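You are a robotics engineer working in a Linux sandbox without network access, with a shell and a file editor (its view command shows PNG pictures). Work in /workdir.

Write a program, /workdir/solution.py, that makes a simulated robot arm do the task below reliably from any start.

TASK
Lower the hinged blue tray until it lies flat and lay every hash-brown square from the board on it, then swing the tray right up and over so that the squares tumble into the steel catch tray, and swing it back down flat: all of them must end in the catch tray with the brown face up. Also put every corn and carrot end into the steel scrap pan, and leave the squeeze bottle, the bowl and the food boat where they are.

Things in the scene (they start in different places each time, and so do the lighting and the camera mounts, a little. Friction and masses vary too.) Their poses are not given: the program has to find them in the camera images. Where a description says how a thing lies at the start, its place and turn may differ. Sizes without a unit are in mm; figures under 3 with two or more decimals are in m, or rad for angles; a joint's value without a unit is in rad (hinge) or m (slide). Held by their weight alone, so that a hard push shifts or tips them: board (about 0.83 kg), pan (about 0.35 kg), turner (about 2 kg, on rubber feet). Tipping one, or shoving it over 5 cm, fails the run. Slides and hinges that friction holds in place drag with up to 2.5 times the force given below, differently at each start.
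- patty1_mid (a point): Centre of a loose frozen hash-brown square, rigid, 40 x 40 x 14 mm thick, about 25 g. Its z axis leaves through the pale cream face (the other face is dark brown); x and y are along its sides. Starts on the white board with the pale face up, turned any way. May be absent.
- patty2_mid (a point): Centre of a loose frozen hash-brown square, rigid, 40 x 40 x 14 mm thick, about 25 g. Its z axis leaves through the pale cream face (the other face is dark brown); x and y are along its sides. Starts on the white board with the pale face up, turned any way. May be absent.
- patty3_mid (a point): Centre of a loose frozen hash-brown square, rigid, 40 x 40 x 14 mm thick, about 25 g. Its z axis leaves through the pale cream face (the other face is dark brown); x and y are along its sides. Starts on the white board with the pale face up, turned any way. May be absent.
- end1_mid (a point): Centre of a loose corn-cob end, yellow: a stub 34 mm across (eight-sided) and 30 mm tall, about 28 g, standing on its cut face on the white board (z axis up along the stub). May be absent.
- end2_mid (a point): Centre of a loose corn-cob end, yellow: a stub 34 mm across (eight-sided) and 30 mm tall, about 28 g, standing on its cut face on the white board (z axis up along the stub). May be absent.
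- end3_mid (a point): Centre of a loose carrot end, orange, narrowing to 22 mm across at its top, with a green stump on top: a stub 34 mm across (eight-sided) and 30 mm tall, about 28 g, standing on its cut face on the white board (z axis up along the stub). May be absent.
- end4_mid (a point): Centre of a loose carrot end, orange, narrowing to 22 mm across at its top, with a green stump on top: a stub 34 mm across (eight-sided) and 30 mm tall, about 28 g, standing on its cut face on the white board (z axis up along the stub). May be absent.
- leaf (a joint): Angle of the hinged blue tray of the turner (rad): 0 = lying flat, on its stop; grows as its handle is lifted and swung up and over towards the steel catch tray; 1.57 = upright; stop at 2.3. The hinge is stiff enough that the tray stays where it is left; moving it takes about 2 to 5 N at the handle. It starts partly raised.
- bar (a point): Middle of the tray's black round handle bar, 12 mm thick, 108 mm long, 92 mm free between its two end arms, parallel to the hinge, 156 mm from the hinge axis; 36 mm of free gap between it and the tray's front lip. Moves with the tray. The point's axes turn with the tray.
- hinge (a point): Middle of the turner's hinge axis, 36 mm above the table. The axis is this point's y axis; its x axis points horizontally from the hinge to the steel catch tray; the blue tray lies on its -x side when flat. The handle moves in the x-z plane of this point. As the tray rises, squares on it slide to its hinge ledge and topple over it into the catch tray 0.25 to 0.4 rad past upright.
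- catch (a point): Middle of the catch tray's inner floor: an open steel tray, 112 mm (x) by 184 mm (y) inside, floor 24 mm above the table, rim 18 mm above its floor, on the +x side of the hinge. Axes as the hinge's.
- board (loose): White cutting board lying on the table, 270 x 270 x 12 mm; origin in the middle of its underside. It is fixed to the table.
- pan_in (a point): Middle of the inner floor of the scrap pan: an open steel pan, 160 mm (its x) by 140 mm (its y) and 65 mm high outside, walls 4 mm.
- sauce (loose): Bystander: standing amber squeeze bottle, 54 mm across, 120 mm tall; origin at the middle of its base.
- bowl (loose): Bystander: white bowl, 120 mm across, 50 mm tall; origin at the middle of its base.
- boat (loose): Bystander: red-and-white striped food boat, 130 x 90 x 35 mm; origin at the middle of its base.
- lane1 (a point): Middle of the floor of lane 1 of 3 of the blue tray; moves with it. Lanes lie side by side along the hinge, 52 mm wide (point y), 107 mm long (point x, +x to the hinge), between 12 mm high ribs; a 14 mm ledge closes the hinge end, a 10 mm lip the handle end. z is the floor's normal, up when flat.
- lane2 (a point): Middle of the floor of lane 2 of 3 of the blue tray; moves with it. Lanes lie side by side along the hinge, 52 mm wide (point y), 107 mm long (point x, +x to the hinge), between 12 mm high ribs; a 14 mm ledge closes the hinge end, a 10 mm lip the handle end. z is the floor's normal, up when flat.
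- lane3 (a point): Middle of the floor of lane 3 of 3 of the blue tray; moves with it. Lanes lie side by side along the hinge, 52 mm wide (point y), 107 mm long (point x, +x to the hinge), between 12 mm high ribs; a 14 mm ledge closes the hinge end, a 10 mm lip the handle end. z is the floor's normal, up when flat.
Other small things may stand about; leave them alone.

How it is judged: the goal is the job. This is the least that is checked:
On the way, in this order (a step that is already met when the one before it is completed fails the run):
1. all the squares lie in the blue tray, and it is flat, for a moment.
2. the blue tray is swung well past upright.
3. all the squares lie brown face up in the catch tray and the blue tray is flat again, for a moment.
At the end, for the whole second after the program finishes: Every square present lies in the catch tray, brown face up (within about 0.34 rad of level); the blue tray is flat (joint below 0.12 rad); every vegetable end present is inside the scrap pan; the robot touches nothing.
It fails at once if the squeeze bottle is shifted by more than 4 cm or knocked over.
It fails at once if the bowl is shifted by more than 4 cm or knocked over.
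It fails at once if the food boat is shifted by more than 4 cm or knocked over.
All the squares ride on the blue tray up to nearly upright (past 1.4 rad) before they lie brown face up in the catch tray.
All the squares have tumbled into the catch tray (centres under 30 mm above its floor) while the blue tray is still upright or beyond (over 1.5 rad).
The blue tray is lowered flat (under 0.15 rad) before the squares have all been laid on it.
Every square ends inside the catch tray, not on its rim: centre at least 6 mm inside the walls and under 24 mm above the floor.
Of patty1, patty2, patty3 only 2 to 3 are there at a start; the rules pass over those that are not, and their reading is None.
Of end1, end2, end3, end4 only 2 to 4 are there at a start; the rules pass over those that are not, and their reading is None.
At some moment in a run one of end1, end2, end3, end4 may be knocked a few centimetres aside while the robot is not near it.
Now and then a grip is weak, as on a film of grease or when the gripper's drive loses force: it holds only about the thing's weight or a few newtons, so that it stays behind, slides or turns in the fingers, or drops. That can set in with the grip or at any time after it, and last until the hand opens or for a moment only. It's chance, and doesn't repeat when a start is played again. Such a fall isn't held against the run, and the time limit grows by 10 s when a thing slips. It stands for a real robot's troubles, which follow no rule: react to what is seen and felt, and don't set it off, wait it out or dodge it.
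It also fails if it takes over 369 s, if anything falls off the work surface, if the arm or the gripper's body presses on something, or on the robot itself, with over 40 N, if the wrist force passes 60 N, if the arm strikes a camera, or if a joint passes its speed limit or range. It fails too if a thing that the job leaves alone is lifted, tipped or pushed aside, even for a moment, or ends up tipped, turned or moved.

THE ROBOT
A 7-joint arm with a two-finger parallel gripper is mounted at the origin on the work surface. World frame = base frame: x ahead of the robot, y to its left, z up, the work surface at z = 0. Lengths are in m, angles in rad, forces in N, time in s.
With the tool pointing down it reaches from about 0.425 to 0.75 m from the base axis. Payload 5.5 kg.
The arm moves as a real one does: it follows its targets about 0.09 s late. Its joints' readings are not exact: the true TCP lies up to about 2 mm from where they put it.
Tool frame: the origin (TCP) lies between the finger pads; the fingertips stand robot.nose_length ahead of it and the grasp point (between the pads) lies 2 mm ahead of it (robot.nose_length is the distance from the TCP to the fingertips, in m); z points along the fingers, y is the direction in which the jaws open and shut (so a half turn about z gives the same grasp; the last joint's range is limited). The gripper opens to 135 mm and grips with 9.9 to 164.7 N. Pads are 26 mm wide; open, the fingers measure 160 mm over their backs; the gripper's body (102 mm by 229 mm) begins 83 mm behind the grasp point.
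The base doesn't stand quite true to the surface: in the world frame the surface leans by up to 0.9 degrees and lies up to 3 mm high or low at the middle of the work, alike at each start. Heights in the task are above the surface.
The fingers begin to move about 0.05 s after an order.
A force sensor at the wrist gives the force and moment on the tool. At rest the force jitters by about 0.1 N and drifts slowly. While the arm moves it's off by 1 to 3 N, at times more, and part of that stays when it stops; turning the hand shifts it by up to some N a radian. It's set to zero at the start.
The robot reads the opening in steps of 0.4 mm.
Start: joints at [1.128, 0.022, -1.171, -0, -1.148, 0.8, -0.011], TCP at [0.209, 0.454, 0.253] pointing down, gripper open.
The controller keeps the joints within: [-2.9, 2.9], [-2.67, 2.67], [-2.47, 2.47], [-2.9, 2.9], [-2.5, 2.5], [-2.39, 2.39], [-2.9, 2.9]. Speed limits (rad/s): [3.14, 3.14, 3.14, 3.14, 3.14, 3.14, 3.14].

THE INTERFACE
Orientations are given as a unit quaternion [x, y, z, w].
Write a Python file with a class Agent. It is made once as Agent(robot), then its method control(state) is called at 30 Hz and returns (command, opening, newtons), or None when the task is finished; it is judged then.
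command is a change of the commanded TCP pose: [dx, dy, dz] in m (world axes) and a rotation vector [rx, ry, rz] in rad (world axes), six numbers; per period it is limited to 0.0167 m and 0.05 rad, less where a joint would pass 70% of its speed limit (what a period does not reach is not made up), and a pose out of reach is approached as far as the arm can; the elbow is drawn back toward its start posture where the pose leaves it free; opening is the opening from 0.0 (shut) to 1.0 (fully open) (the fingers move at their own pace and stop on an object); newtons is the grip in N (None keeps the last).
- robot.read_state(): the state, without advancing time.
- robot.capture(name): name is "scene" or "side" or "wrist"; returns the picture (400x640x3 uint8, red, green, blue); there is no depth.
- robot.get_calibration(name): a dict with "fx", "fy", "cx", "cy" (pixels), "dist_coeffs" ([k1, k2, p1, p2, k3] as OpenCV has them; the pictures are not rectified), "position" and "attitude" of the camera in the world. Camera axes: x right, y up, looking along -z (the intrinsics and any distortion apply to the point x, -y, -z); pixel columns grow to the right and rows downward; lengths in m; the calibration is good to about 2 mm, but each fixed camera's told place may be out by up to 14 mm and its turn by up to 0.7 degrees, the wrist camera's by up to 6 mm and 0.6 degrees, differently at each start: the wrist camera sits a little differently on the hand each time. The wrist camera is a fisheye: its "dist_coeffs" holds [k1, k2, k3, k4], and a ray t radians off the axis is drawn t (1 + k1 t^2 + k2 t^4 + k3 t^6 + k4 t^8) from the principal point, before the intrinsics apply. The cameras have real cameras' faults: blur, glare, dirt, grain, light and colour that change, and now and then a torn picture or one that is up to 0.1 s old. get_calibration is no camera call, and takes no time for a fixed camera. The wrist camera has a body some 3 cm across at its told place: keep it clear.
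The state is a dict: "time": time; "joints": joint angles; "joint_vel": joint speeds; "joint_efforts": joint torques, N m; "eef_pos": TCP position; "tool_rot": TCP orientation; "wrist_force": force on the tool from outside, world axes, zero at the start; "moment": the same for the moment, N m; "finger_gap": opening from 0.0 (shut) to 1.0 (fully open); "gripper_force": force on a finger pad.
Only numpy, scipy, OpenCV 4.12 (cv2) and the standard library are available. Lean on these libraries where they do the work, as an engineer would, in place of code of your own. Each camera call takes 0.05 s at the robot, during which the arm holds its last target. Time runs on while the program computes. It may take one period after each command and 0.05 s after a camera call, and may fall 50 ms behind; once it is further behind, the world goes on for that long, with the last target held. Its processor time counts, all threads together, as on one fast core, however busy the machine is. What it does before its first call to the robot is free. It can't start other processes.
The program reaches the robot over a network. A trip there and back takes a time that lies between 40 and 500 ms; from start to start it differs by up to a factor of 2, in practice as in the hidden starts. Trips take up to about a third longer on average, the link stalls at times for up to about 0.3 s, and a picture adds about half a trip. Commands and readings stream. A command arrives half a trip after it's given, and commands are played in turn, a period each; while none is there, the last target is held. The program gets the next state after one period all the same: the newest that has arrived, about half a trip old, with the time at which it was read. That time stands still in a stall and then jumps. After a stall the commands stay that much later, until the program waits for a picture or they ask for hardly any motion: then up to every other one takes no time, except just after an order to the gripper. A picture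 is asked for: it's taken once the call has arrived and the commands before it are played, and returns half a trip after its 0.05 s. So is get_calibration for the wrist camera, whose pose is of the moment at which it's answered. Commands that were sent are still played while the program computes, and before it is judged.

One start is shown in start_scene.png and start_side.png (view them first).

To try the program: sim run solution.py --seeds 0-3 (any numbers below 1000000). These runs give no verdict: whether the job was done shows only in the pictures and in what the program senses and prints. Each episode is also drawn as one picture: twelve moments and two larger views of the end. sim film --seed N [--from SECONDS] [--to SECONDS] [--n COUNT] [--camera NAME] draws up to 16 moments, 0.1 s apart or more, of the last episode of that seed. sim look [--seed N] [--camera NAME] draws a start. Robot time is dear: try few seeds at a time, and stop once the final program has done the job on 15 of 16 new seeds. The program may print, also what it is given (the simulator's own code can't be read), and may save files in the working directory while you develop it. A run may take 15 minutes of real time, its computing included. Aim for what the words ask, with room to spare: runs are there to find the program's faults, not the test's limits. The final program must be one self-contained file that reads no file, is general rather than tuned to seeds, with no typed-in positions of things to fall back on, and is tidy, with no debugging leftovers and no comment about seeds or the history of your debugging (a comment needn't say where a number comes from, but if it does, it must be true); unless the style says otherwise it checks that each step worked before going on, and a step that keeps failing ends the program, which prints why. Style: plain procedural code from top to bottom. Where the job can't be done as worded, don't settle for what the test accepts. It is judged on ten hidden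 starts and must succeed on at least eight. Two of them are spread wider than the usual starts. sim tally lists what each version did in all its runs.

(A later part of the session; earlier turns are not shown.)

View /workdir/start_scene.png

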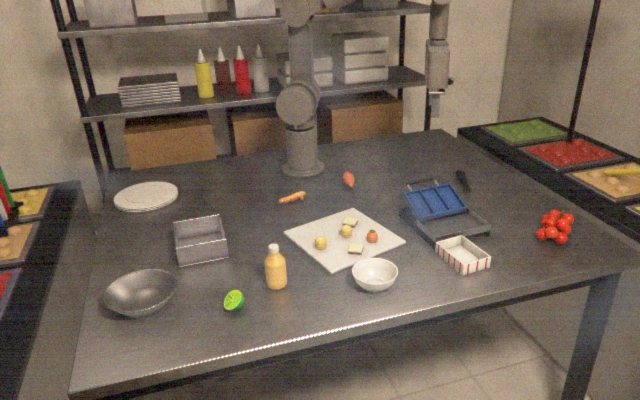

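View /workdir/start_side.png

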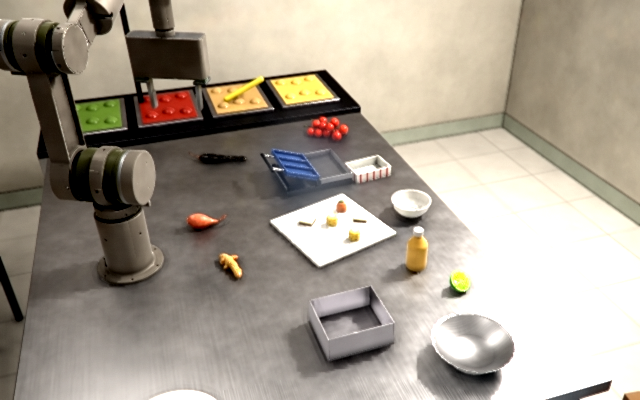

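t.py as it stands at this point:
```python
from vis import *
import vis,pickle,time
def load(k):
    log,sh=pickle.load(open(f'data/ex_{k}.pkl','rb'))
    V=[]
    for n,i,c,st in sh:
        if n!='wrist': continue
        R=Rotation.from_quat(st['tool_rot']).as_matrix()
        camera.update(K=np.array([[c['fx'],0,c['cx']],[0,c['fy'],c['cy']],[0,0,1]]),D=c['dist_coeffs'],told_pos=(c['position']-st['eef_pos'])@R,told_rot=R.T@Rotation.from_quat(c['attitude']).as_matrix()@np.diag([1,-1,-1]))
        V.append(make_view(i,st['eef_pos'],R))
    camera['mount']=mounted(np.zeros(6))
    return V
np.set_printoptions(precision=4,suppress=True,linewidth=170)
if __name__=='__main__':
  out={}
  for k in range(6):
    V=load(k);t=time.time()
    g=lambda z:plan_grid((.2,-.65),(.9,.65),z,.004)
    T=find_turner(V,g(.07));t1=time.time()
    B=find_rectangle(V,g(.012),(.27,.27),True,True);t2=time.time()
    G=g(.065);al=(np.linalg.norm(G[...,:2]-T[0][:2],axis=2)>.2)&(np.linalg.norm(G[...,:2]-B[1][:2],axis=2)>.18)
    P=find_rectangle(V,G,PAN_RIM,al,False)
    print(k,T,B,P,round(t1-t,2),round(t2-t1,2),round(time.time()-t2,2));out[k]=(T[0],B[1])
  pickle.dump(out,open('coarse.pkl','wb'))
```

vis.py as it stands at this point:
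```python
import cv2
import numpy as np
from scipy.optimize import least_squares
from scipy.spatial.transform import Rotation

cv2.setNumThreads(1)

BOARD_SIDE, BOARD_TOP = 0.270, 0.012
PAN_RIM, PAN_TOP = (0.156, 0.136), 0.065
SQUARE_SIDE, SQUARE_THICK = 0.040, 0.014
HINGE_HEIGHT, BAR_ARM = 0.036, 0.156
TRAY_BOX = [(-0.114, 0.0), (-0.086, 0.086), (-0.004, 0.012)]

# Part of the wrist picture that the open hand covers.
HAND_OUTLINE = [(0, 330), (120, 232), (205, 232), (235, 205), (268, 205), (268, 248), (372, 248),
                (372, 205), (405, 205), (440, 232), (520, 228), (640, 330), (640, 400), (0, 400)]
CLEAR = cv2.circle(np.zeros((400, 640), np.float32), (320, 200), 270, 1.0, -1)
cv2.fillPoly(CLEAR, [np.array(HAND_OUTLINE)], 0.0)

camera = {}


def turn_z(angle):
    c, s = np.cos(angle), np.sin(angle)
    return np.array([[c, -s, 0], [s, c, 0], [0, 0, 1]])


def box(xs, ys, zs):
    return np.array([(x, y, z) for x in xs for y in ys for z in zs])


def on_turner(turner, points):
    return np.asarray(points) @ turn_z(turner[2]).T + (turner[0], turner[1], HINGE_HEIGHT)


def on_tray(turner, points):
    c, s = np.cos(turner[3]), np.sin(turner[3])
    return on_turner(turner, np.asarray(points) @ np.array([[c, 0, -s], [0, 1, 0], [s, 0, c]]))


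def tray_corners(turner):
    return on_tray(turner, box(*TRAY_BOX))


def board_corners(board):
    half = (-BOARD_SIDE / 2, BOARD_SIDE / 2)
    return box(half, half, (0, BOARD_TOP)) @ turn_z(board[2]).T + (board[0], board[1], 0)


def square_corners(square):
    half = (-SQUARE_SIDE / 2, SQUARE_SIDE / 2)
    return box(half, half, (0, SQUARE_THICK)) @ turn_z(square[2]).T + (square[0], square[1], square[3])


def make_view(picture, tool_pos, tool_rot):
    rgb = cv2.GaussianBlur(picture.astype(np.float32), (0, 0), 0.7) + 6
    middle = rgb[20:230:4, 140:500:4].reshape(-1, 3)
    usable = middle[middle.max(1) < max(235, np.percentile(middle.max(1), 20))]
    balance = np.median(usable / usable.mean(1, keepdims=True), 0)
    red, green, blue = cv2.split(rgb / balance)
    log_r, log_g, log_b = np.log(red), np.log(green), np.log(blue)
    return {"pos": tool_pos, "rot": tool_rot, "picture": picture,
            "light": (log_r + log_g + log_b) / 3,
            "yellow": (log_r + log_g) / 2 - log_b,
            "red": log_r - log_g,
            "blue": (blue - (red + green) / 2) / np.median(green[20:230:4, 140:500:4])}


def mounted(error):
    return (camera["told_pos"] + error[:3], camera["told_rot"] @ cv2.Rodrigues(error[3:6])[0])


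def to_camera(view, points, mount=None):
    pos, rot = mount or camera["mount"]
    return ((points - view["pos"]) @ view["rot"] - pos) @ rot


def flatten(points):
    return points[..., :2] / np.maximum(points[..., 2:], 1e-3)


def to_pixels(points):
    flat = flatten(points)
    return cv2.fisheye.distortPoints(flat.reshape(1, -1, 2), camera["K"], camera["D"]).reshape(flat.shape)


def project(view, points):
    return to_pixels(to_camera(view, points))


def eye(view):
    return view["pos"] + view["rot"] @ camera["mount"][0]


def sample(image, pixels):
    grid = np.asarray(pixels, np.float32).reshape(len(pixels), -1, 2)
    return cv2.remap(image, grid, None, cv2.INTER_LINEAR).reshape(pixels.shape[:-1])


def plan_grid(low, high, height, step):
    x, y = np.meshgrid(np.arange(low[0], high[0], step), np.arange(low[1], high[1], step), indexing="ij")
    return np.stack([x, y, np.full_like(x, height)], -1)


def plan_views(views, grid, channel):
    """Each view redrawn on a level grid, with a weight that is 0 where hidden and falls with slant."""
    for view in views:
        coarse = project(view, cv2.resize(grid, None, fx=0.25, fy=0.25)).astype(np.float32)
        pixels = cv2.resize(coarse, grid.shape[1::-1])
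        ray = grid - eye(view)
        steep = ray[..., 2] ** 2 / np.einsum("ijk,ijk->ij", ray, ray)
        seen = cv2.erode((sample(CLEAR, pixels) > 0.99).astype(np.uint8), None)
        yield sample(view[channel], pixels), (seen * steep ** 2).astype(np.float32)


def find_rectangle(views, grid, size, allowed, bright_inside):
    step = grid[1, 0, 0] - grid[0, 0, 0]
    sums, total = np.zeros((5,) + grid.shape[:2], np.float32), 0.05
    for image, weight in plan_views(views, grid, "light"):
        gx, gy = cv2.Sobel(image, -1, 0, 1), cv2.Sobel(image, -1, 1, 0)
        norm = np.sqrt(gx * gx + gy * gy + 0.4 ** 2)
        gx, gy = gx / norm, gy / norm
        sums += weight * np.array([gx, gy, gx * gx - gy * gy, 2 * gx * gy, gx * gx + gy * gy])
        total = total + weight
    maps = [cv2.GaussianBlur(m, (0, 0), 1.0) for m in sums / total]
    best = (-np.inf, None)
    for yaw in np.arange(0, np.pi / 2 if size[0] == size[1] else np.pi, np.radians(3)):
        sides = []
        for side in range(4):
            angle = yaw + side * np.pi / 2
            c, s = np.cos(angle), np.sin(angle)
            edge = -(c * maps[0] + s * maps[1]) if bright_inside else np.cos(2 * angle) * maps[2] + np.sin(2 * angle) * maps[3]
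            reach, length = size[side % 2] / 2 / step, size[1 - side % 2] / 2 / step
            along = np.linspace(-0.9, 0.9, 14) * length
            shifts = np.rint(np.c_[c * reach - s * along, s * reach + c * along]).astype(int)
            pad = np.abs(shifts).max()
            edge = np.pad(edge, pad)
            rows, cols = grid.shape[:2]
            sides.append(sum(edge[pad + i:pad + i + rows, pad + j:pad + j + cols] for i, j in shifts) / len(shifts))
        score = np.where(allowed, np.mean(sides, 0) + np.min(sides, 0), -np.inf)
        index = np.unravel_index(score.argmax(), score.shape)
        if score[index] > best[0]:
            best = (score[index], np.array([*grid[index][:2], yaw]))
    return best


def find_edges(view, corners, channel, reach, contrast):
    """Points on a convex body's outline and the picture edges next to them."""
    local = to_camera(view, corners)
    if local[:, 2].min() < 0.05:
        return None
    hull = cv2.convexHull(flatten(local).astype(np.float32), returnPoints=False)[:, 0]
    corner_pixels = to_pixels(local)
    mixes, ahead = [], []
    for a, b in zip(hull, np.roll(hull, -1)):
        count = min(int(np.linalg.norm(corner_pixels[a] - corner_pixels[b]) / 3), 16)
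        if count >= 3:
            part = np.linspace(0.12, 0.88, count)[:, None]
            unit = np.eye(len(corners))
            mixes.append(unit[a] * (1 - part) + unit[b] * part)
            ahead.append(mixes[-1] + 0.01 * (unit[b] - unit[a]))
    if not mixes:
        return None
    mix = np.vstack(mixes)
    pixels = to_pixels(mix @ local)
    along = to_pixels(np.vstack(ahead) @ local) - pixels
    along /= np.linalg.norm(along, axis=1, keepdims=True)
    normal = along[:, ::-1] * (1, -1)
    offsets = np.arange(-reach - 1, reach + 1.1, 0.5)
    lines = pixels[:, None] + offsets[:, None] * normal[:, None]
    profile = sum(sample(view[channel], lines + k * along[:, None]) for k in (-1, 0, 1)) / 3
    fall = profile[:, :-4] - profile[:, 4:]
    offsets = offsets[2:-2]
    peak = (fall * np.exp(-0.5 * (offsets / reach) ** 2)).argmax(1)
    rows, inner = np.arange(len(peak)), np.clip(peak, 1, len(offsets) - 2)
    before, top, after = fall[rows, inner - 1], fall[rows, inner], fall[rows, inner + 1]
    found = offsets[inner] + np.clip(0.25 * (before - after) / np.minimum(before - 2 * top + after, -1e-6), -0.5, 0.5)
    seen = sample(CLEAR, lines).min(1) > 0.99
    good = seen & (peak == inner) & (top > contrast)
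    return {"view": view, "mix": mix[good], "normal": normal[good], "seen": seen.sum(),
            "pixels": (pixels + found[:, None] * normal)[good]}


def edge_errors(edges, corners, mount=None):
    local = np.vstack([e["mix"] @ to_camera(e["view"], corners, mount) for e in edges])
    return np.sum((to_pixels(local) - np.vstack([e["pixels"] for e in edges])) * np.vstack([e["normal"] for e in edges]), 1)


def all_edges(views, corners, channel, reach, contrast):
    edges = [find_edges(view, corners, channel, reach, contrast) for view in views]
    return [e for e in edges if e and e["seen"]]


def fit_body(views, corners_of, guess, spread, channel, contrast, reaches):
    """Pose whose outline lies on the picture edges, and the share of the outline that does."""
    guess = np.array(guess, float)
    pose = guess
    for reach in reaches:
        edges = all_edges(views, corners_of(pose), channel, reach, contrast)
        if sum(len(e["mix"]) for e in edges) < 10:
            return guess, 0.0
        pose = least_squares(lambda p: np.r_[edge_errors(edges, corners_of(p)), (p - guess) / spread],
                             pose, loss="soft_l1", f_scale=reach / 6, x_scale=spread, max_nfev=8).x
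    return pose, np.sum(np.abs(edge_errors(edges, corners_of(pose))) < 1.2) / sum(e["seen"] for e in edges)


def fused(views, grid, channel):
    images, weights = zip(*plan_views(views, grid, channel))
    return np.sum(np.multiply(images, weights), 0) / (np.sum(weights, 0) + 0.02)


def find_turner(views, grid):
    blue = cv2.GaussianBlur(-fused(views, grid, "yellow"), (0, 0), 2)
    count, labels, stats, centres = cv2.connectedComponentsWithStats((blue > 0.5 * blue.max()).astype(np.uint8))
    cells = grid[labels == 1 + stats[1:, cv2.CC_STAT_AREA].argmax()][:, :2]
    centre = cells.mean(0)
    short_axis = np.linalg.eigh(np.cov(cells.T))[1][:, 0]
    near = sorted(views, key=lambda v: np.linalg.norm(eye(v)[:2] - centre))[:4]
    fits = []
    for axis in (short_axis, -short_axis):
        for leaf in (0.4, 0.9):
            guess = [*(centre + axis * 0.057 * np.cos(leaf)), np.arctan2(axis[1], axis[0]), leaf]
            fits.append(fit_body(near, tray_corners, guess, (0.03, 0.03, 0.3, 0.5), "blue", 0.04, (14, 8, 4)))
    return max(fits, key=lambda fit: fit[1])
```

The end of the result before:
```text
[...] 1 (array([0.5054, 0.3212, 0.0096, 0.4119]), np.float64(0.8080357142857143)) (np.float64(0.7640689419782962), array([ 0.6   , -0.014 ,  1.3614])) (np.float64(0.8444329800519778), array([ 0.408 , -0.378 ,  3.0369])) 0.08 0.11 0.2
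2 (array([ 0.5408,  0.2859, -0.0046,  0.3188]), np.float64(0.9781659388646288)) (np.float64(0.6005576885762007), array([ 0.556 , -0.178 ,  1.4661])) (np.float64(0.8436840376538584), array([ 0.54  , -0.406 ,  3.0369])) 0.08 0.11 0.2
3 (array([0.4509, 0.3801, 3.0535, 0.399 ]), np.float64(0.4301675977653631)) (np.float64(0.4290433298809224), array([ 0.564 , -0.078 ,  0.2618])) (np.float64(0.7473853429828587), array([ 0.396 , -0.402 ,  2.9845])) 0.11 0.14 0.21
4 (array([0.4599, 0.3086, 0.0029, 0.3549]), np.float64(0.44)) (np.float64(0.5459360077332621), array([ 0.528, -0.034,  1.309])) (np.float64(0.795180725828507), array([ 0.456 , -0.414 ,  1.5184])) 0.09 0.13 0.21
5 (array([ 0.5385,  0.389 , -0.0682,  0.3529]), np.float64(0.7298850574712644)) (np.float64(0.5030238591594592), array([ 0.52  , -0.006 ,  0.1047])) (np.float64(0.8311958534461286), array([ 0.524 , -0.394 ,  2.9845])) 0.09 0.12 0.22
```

```bash
cd /workdir; cat >> vis.py <<'E'


def find_turner(views, grid):
    blue = cv2.GaussianBlur(-fused(views, grid, "yellow"), (0, 0), 2)
    count, labels, stats, centres = cv2.connectedComponentsWithStats((blue > 0.5 * blue.max()).astype(np.uint8))
    cells = grid[labels == 1 + stats[1:, cv2.CC_STAT_AREA].argmax()][:, :2]
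    centre = cells.mean(0)
    short_axis = np.linalg.eigh(np.cov(cells.T))[1][:, 0]
    near = sorted(views, key=lambda v: np.linalg.norm(eye(v)[:2] - centre))[:5]
    rim = np.array([(x, y) for x in (-1, 1) for y in np.linspace(-0.8, 0.8, 5)] + [(x, y) for y in (-1, 1) for x in (-0.6, 0, 0.6)])
    half, middle = np.diff(TRAY_BOX)[:, 0] / 2, np.mean(TRAY_BOX, 1)
    probes = np.vstack([np.c_[rim * (half[:2] + margin), np.zeros(len(rim))] + middle for margin in (-0.006, 0.012)])
    shifts = plan_grid((-0.04, -0.04), (0.041, 0.041), 0.0, 0.008).reshape(-1, 1, 3)
    blues = [cv2.GaussianBlur(np.clip(-v["yellow"], 0, 0.3), (0, 0), 1.5) for v in near]
    fits = []
    for axis in (short_axis, -short_axis):
        for leaf in np.arange(0.1, 1.3, 0.2):
            pose = np.array([*(centre + axis * 0.057 * np.cos(leaf)), np.arctan2(axis[1], axis[0]), leaf])
            score = 0
            for view, image in zip(near, blues):
                pixels = project(view, on_tray(pose, probes) + shifts)
                inside, outside = np.split(sample(image, pixels), 2, 1)
                score = score + np.sum((inside - outside) * np.minimum(*np.split(sample(CLEAR, pixels), 2, 1)), 1)
            pose[:2] += shifts[score.argmax(), 0, :2]
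            fits.append((score.max(), pose))
    fits.sort(key=lambda fit: -fit[0])
    fits = [fit_body(near, tray_corners, pose, (0.02, 0.02, 0.2, 0.3), "blue", 0.04, (10, 6, 4)) for _, pose in fits[:5]]
    return max(fits, key=lambda fit: fit[1])
E
python3 t.py; cat > ba.py <<'E'
from t import *
C=pickle.load(open('coarse.pkl','rb'))
def draw(V,bodies,name):
    out=[]
    for v in V:
        s=3;im=cv2.resize(v['picture'][:,:,::-1],None,fx=s,fy=s,interpolation=cv2.INTER_CUBIC)
        for c in bodies:
            for a in range(8):
                for b in (1,2,4):
                    if not a&b:
                        p=project(v,np.linspace(c[a],c[a|b],12))
                        for q in p: cv2.circle(im,tuple(((q+.5)*s-.5).round().astype(int).tolist()),1,(0,0,255),-1)
        c=np.clip(project(v,bodies[0].mean(0)[None])[0],(105,85),(530,300)).astype(int)*s
        out.append(im[c[1]-250:c[1]+250,c[0]-300:c[0]+300])
    out+= [out[0]*0]*(-len(out)%3)
    cv2.imwrite(name,np.vstack([np.hstack(out[i:i+3]) for i in range(0,len(out),3)]))
if __name__=='__main__':
  for k in range(6):
    V=load(k);T,B=C[k]
    x0=np.r_[np.zeros(6),T,B,np.zeros(3),np.ravel(TRAY_BOX),0,0];x=x0.copy()
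    sp=np.r_[[.0035]*3,[.006]*3,.02,.02,.2,.2,.02,.02,.2,.01,.01,.003,.004,.004,.004,.004,.004,.004,.5,.5]
    sp[2]=.0035
    def S(x,P):
        c=np.array([.55,0,0]);return Rotation.from_rotvec([x[13],x[14],0]).apply(P-c)+c+(0,0,x[15])
    tc=lambda x:S(x,on_tray(x[6:10],box(*x[16:22].reshape(3,2))))
    bc=lambda x:S(x,board_corners(x[10:13]))
    for reach in (8,5,3,3):
        camera['mount']=mounted(x[:6])
        E1=all_edges(V,tc(x),'blue',reach,.04);E2=all_edges(V,bc(x),'light',reach,.04)
        for e in E2:
            g=e['mix'][:,::2].sum(1)==0
            for n in('mix','normal','pixels'):e[n]=e[n][g]
        def f(x):
            m=mounted(x[:6]);return np.r_[edge_errors(E1,tc(x),m)+x[22],edge_errors(E2,bc(x),m)+x[23],(x-x0)/sp]
        r=least_squares(f,x,loss='soft_l1',f_scale=reach/8,x_scale=sp);x=r.x
    n1=sum(len(e['mix']) for e in E1)
    print(k,'he',x[:6]*1e3,'T',x[6:10],'\n  surf',x[13:16]*1e3,'box',x[16:22]*1e3,'bias',x[22:],n1,len(r.fun),np.median(abs(r.fun[:n1])),np.median(abs(r.fun[n1:])))
    camera['mount']=mounted(x[:6])
    draw(V,[tc(x),S(x,on_tray(x[6:10],box((-.162,-.15),(-.054,.054),(-.0001,.0001))))],f'b{k}.png')
E
python3 ba.py
```

View /workdir/b1.png

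```text
0 (array([ 0.5432,  0.3292, -0.1359,  0.5726]), np.float64(0.6382978723404256)) (np.float64(0.8250483723559906), array([0.532 , 0.03  , 0.1047])) (np.float64(0.7135173842240579), array([ 0.608 , -0.222 ,  1.6755])) 0.13 0.12 0.21
1 (array([0.5052, 0.3208, 0.0062, 0.4392]), np.float64(0.7463235294117647)) (np.float64(0.7640689419782962), array([ 0.6   , -0.014 ,  1.3614])) (np.float64(0.8444329800519778), array([ 0.408 , -0.378 ,  3.0369])) 0.13 0.12 0.21
2 (array([ 0.5406,  0.2859, -0.0049,  0.3238]), np.float64(0.9829351535836177)) (np.float64(0.6005576885762007), array([ 0.556 , -0.178 ,  1.4661])) (np.float64(0.8436840376538584), array([ 0.54  , -0.406 ,  3.0369])) 0.16 0.12 0.21
3 (array([ 0.5569,  0.3711, -0.076 ,  0.4067]), np.float64(0.4205607476635514)) (np.float64(0.4290433298809224), array([ 0.564 , -0.078 ,  0.2618])) (np.float64(0.7473853429828587), array([ 0.396 , -0.402 ,  2.9845])) 0.13 0.15 0.26
4 (array([0.3489, 0.3086, 3.1449, 0.1532]), np.float64(0.49146757679180886)) (np.float64(0.5459360077332621), array([ 0.528, -0.034,  1.309])) (np.float64(0.795180725828507), array([ 0.456 , -0.414 ,  1.5184])) 0.18 0.15 0.27
5 (array([ 0.539 ,  0.3889, -0.0746,  0.3182]), np.float64(0.7156862745098039)) (np.float64(0.5030238591594592), array([ 0.52  , -0.006 ,  0.1047])) (np.float64(0.8311958534461286), array([ 0.524 , -0.394 ,  2.9845])) 0.19 0.15 0.28
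0 he [ 2.7206 -5.6134  0.8447  3.3455 10.422  -2.1162] T [ 0.5457  0.3297 -0.12    0.5216] 
  surf [ 3.4254 -4.7346  0.6197] box [-114.9111   -0.4999  -88.1459   88.3109   -1.9023   13.7887] bias [ 0.0116 -0.3548] 182 467 0.09311916776023238 0.17268385137200365
1 he [-0.055  -2.6412  1.9204  1.8844  6.3916 -4.0349] T [0.5052 0.3206 0.0045 0.3358] 
  surf [ 6.4714 -8.5631  1.0541] box [-114.5305   -0.1892  -85.4656   85.4537   10.0896   12.5019] bias [ 0.4047 -0.5051] 385 726 0.12573165370521255 0.12548587669667213
2 he [-1.183  -1.6565 -2.626   2.0291  2.0051  0.4276] T [ 0.5408  0.286  -0.0069  0.3439] 
  surf [  5.6815 -11.2064  -1.3603] box [-113.737    -0.4057  -85.8368   85.8398   -3.9917   12.4037] bias [ 0.1998 -0.4616] 412 741 0.1450317903696731 0.12976448743232677
3 he [  4.8374  -2.9648  -1.0421  -1.1835  -0.7209 -10.5842] T [ 0.5537  0.3708 -0.0845  0.3324] 
  surf [ 3.6824 -5.4148 -0.6928] box [-114.2533   -1.0864  -85.177    85.1415   13.5841   16.2364] bias [ 0.6101 -0.2943] 316 679 0.15197594208532583 0.12612909018762025
4 he [ 2.464   2.0553  1.4773  1.5631  3.7114 -3.1627] T [ 0.3415  0.3083  3.1484 -0.2885] 
  surf [ 6.5618 -9.0091  0.9167] box [-113.4574    0.6542  -85.4942   85.5079   45.7619   44.7492] bias [ 0.4682 -0.6448] 403 762 0.1130081589724573 0.11380526709986793
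5 he [ -3.8715  -3.0814  -0.1742  -0.8612   1.2478 -10.9942] T [ 0.5379  0.3846 -0.0671  0.3357] 
  surf [-0.1315 -8.0681 -0.1147] box [-114.356    -0.6565  -85.6215   85.446    -0.0529   14.0575] bias [ 0.3119 -0.7802] 310 717 0.1587412132131536 0.1807996628372731
```

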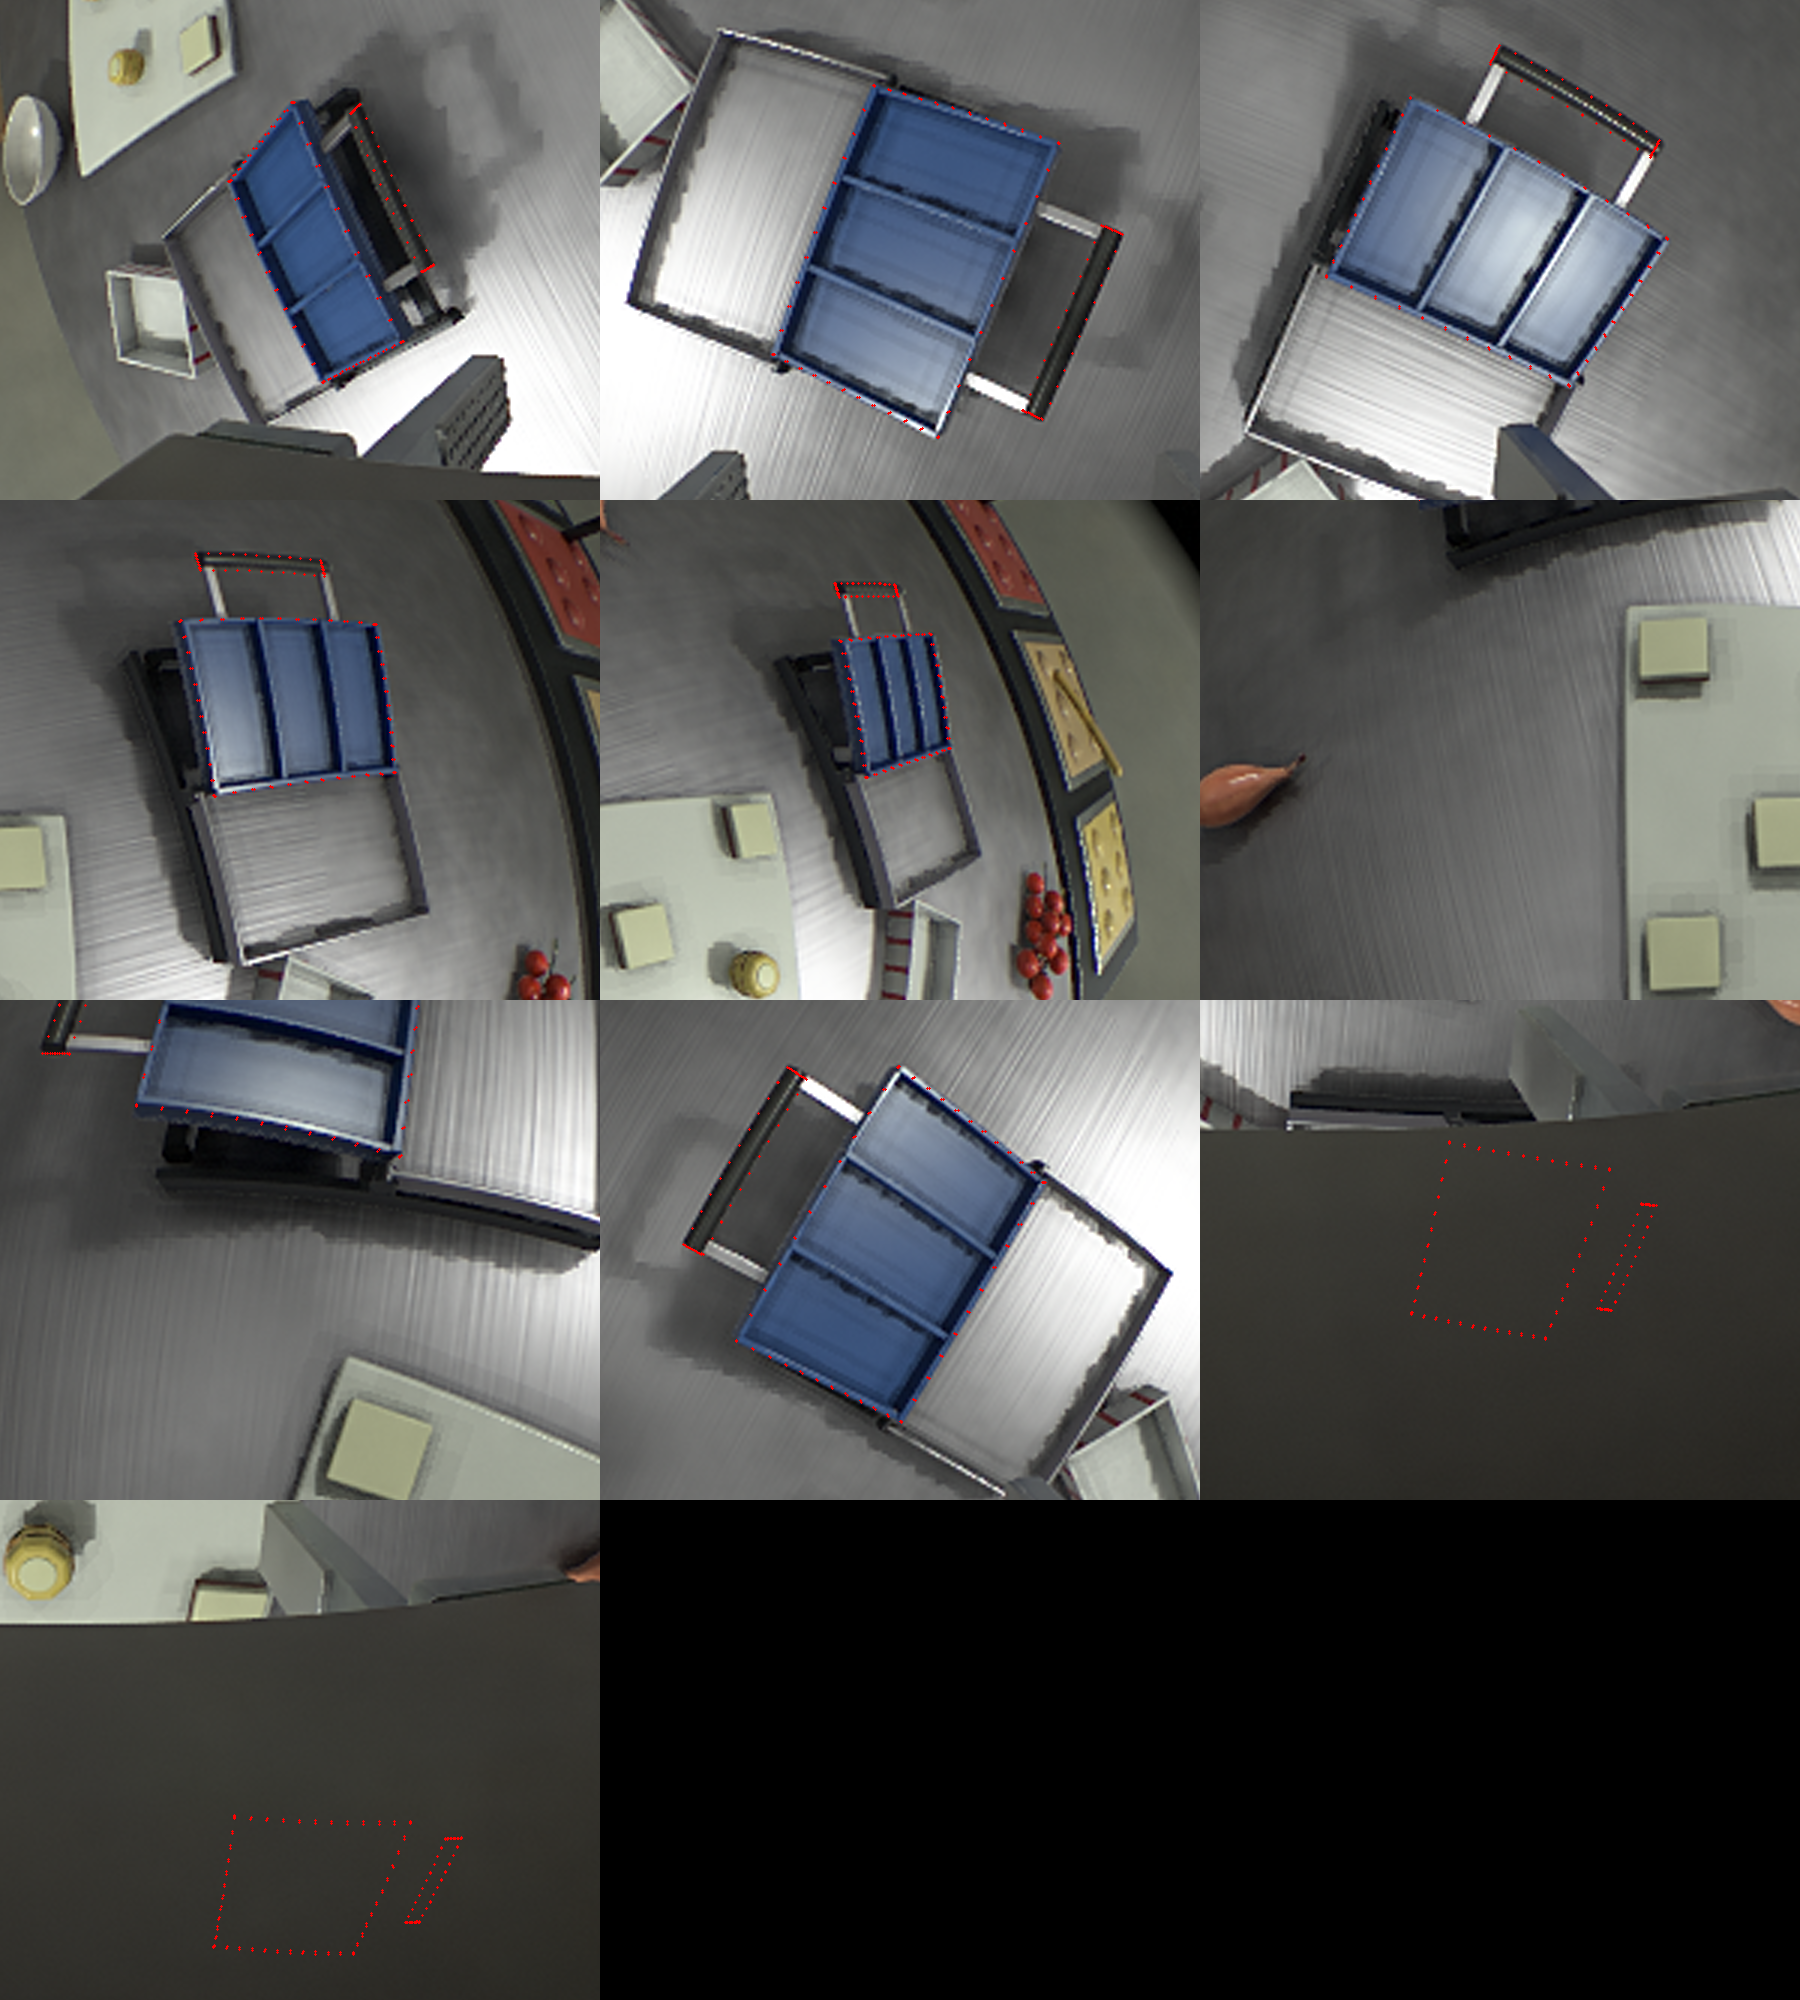

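```bash
cd /workdir; python3 - <<'E'
s=open('vis.py').read()
s=s.replace('''"blue": (blue - (red + green) / 2) / np.median(green[20:230:4, 140:500:4])}''','''"blue": log_b - (log_r + log_g) / 2, "dark": -(log_r + log_g + log_b) / 3}''')
open('vis.py','w').write(s)
s=open('ba.py').read()
s=s.replace("T,B=C[k]","T,B=C[k]\n    if k==4:T=np.array([.46,.3086,0,.5])")
s=s.replace(",0,0];x=",",0,0,-.156,0.003,0];x=").replace(",.5,.5]",",.5,.5,.004,.004,.5]")
s=s.replace("    for reach in","    cyl=np.array([(.006*np.cos(a),y,.006*np.sin(a)) for a in np.arange(16)*np.pi/8 for y in(-.054,.054)])\n    hc=lambda x:S(x,on_tray(x[6:10],cyl+(x[24],0,x[25])))\n    for reach in")
s=s.replace("        for e in E2","        E3=all_edges(V,hc(x),'dark',min(reach,3),.15)\n        for e in E2")
s=s.replace("(x-x0)/sp]","(edge_errors(E3,hc(x),m)+x[26])*(reach<5),(x-x0)/sp]").replace("'bias',x[22:]","'bias',x[[22,23,26]],'bar',x[24:26]*1e3").replace("(8,5,3,3)","(8,5,3,3,2)")
open('ba.py','w').write(s)
E
python3 ba.py
```

```text
0 he [ 2.9802 -5.6944  0.7223  2.9097 10.4282 -2.2422] T [ 0.5455  0.3281 -0.121   0.5229] 
  surf [ 2.4543 -5.3406  0.5276] box [-114.737     0.2444  -87.2535   87.1665   -2.094    13.77  ] bias [-0.0144 -0.3256 -0.3774] bar [-158.2373    3.7971] 182 573 0.1312503464257797 0.13052535647147945
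1 he [-0.2225 -2.4028  2.3276  1.9224  5.8712 -4.0607] T [0.5042 0.3187 0.0025 0.3217] 
  surf [ 2.5512 -8.528   0.9374] box [-113.8081   -3.6914  -84.6225   83.9298    9.7793   14.6096] bias [ 0.3718 -0.5914 -0.0274] bar [-156.2315    6.219 ] 376 883 0.2553184943713992 0.11621566453103027
2 he [-1.2179 -1.8581 -1.9017  2.3919  3.2674 -0.4895] T [ 0.5414  0.2864 -0.0046  0.328 ] 
  surf [  7.8947 -10.1475  -1.0121] box [-112.32      0.3728  -85.8851   86.0656   -6.3939    8.2724] bias [ 0.4631 -0.5542 -0.3464] bar [-157.6091    5.5613] 414 926 0.3185422523410291 0.17706237113585735
3 he [  5.1387  -2.5306  -1.1391  -1.8249  -1.6531 -10.3962] T [ 0.5527  0.3698 -0.0847  0.35  ] 
  surf [ 2.0886 -5.4611 -0.6794] box [-114.5664   -0.2718  -85.7565   85.6835   10.2223   17.6612] bias [ 0.0196 -0.3038 -0.0823] bar [-156.0878    2.9632] 313 811 0.18726148971289136 0.11913295433649243
4 he [ 2.3987  2.2421  1.6207  1.7004  3.398  -3.4326] T [0.46   0.3089 0.0072 0.2886] 
  surf [  0.7982 -11.27     0.8037] box [-114.7242    0.5745  -85.9189   85.9228   10.2999   12.7716] bias [ 0.3027 -0.7015 -0.1802] bar [-156.8003    4.3381] 414 955 0.19269679537134182 0.10587339023106135
5 he [ -4.0791  -3.3816  -0.3916  -0.2677   2.1161 -11.0978] T [ 0.5378  0.3831 -0.0679  0.3358] 
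  surf [ 0.8148 -8.9565 -0.2765] box [-114.2733    0.4809  -86.134    85.9893    1.3705   13.6051] bias [-0.064  -0.6898 -0.461 ] bar [-157.0633    2.6291] 305 850 0.17313201193459987 0.13315739486032718
```

```bash
cd /workdir; cat > p2.py <<'E'
from t import *
C=pickle.load(open('coarse.pkl','rb'))
rows=[]
for k in (1,3,4):
    V=load(k);T=C[k][0]; r=[]
    if k==4:T=np.array([.46,.3086,0,.3])
    for j in (3,6):
        v=V[j];c=np.clip(project(v,tray_corners(T).mean(0)[None])[0],(80,60),(560,300)).astype(int)
        s=(slice(c[1]-60,c[1]+60),slice(c[0]-60,c[0]+60))
        r+= [np.sqrt(v['picture'][s]/255)*255,np.clip(60+v['blue'][s]*200,0,255)[...,None]*[1,1,1]]
    rows.append(np.hstack(r))
cv2.imwrite('m.png',cv2.resize(np.vstack(rows).astype('u1')[:,:,::-1],None,fx=4,fy=4,interpolation=cv2.INTER_CUBIC))
E
python3 p2.py
```

View /workdir/m.png

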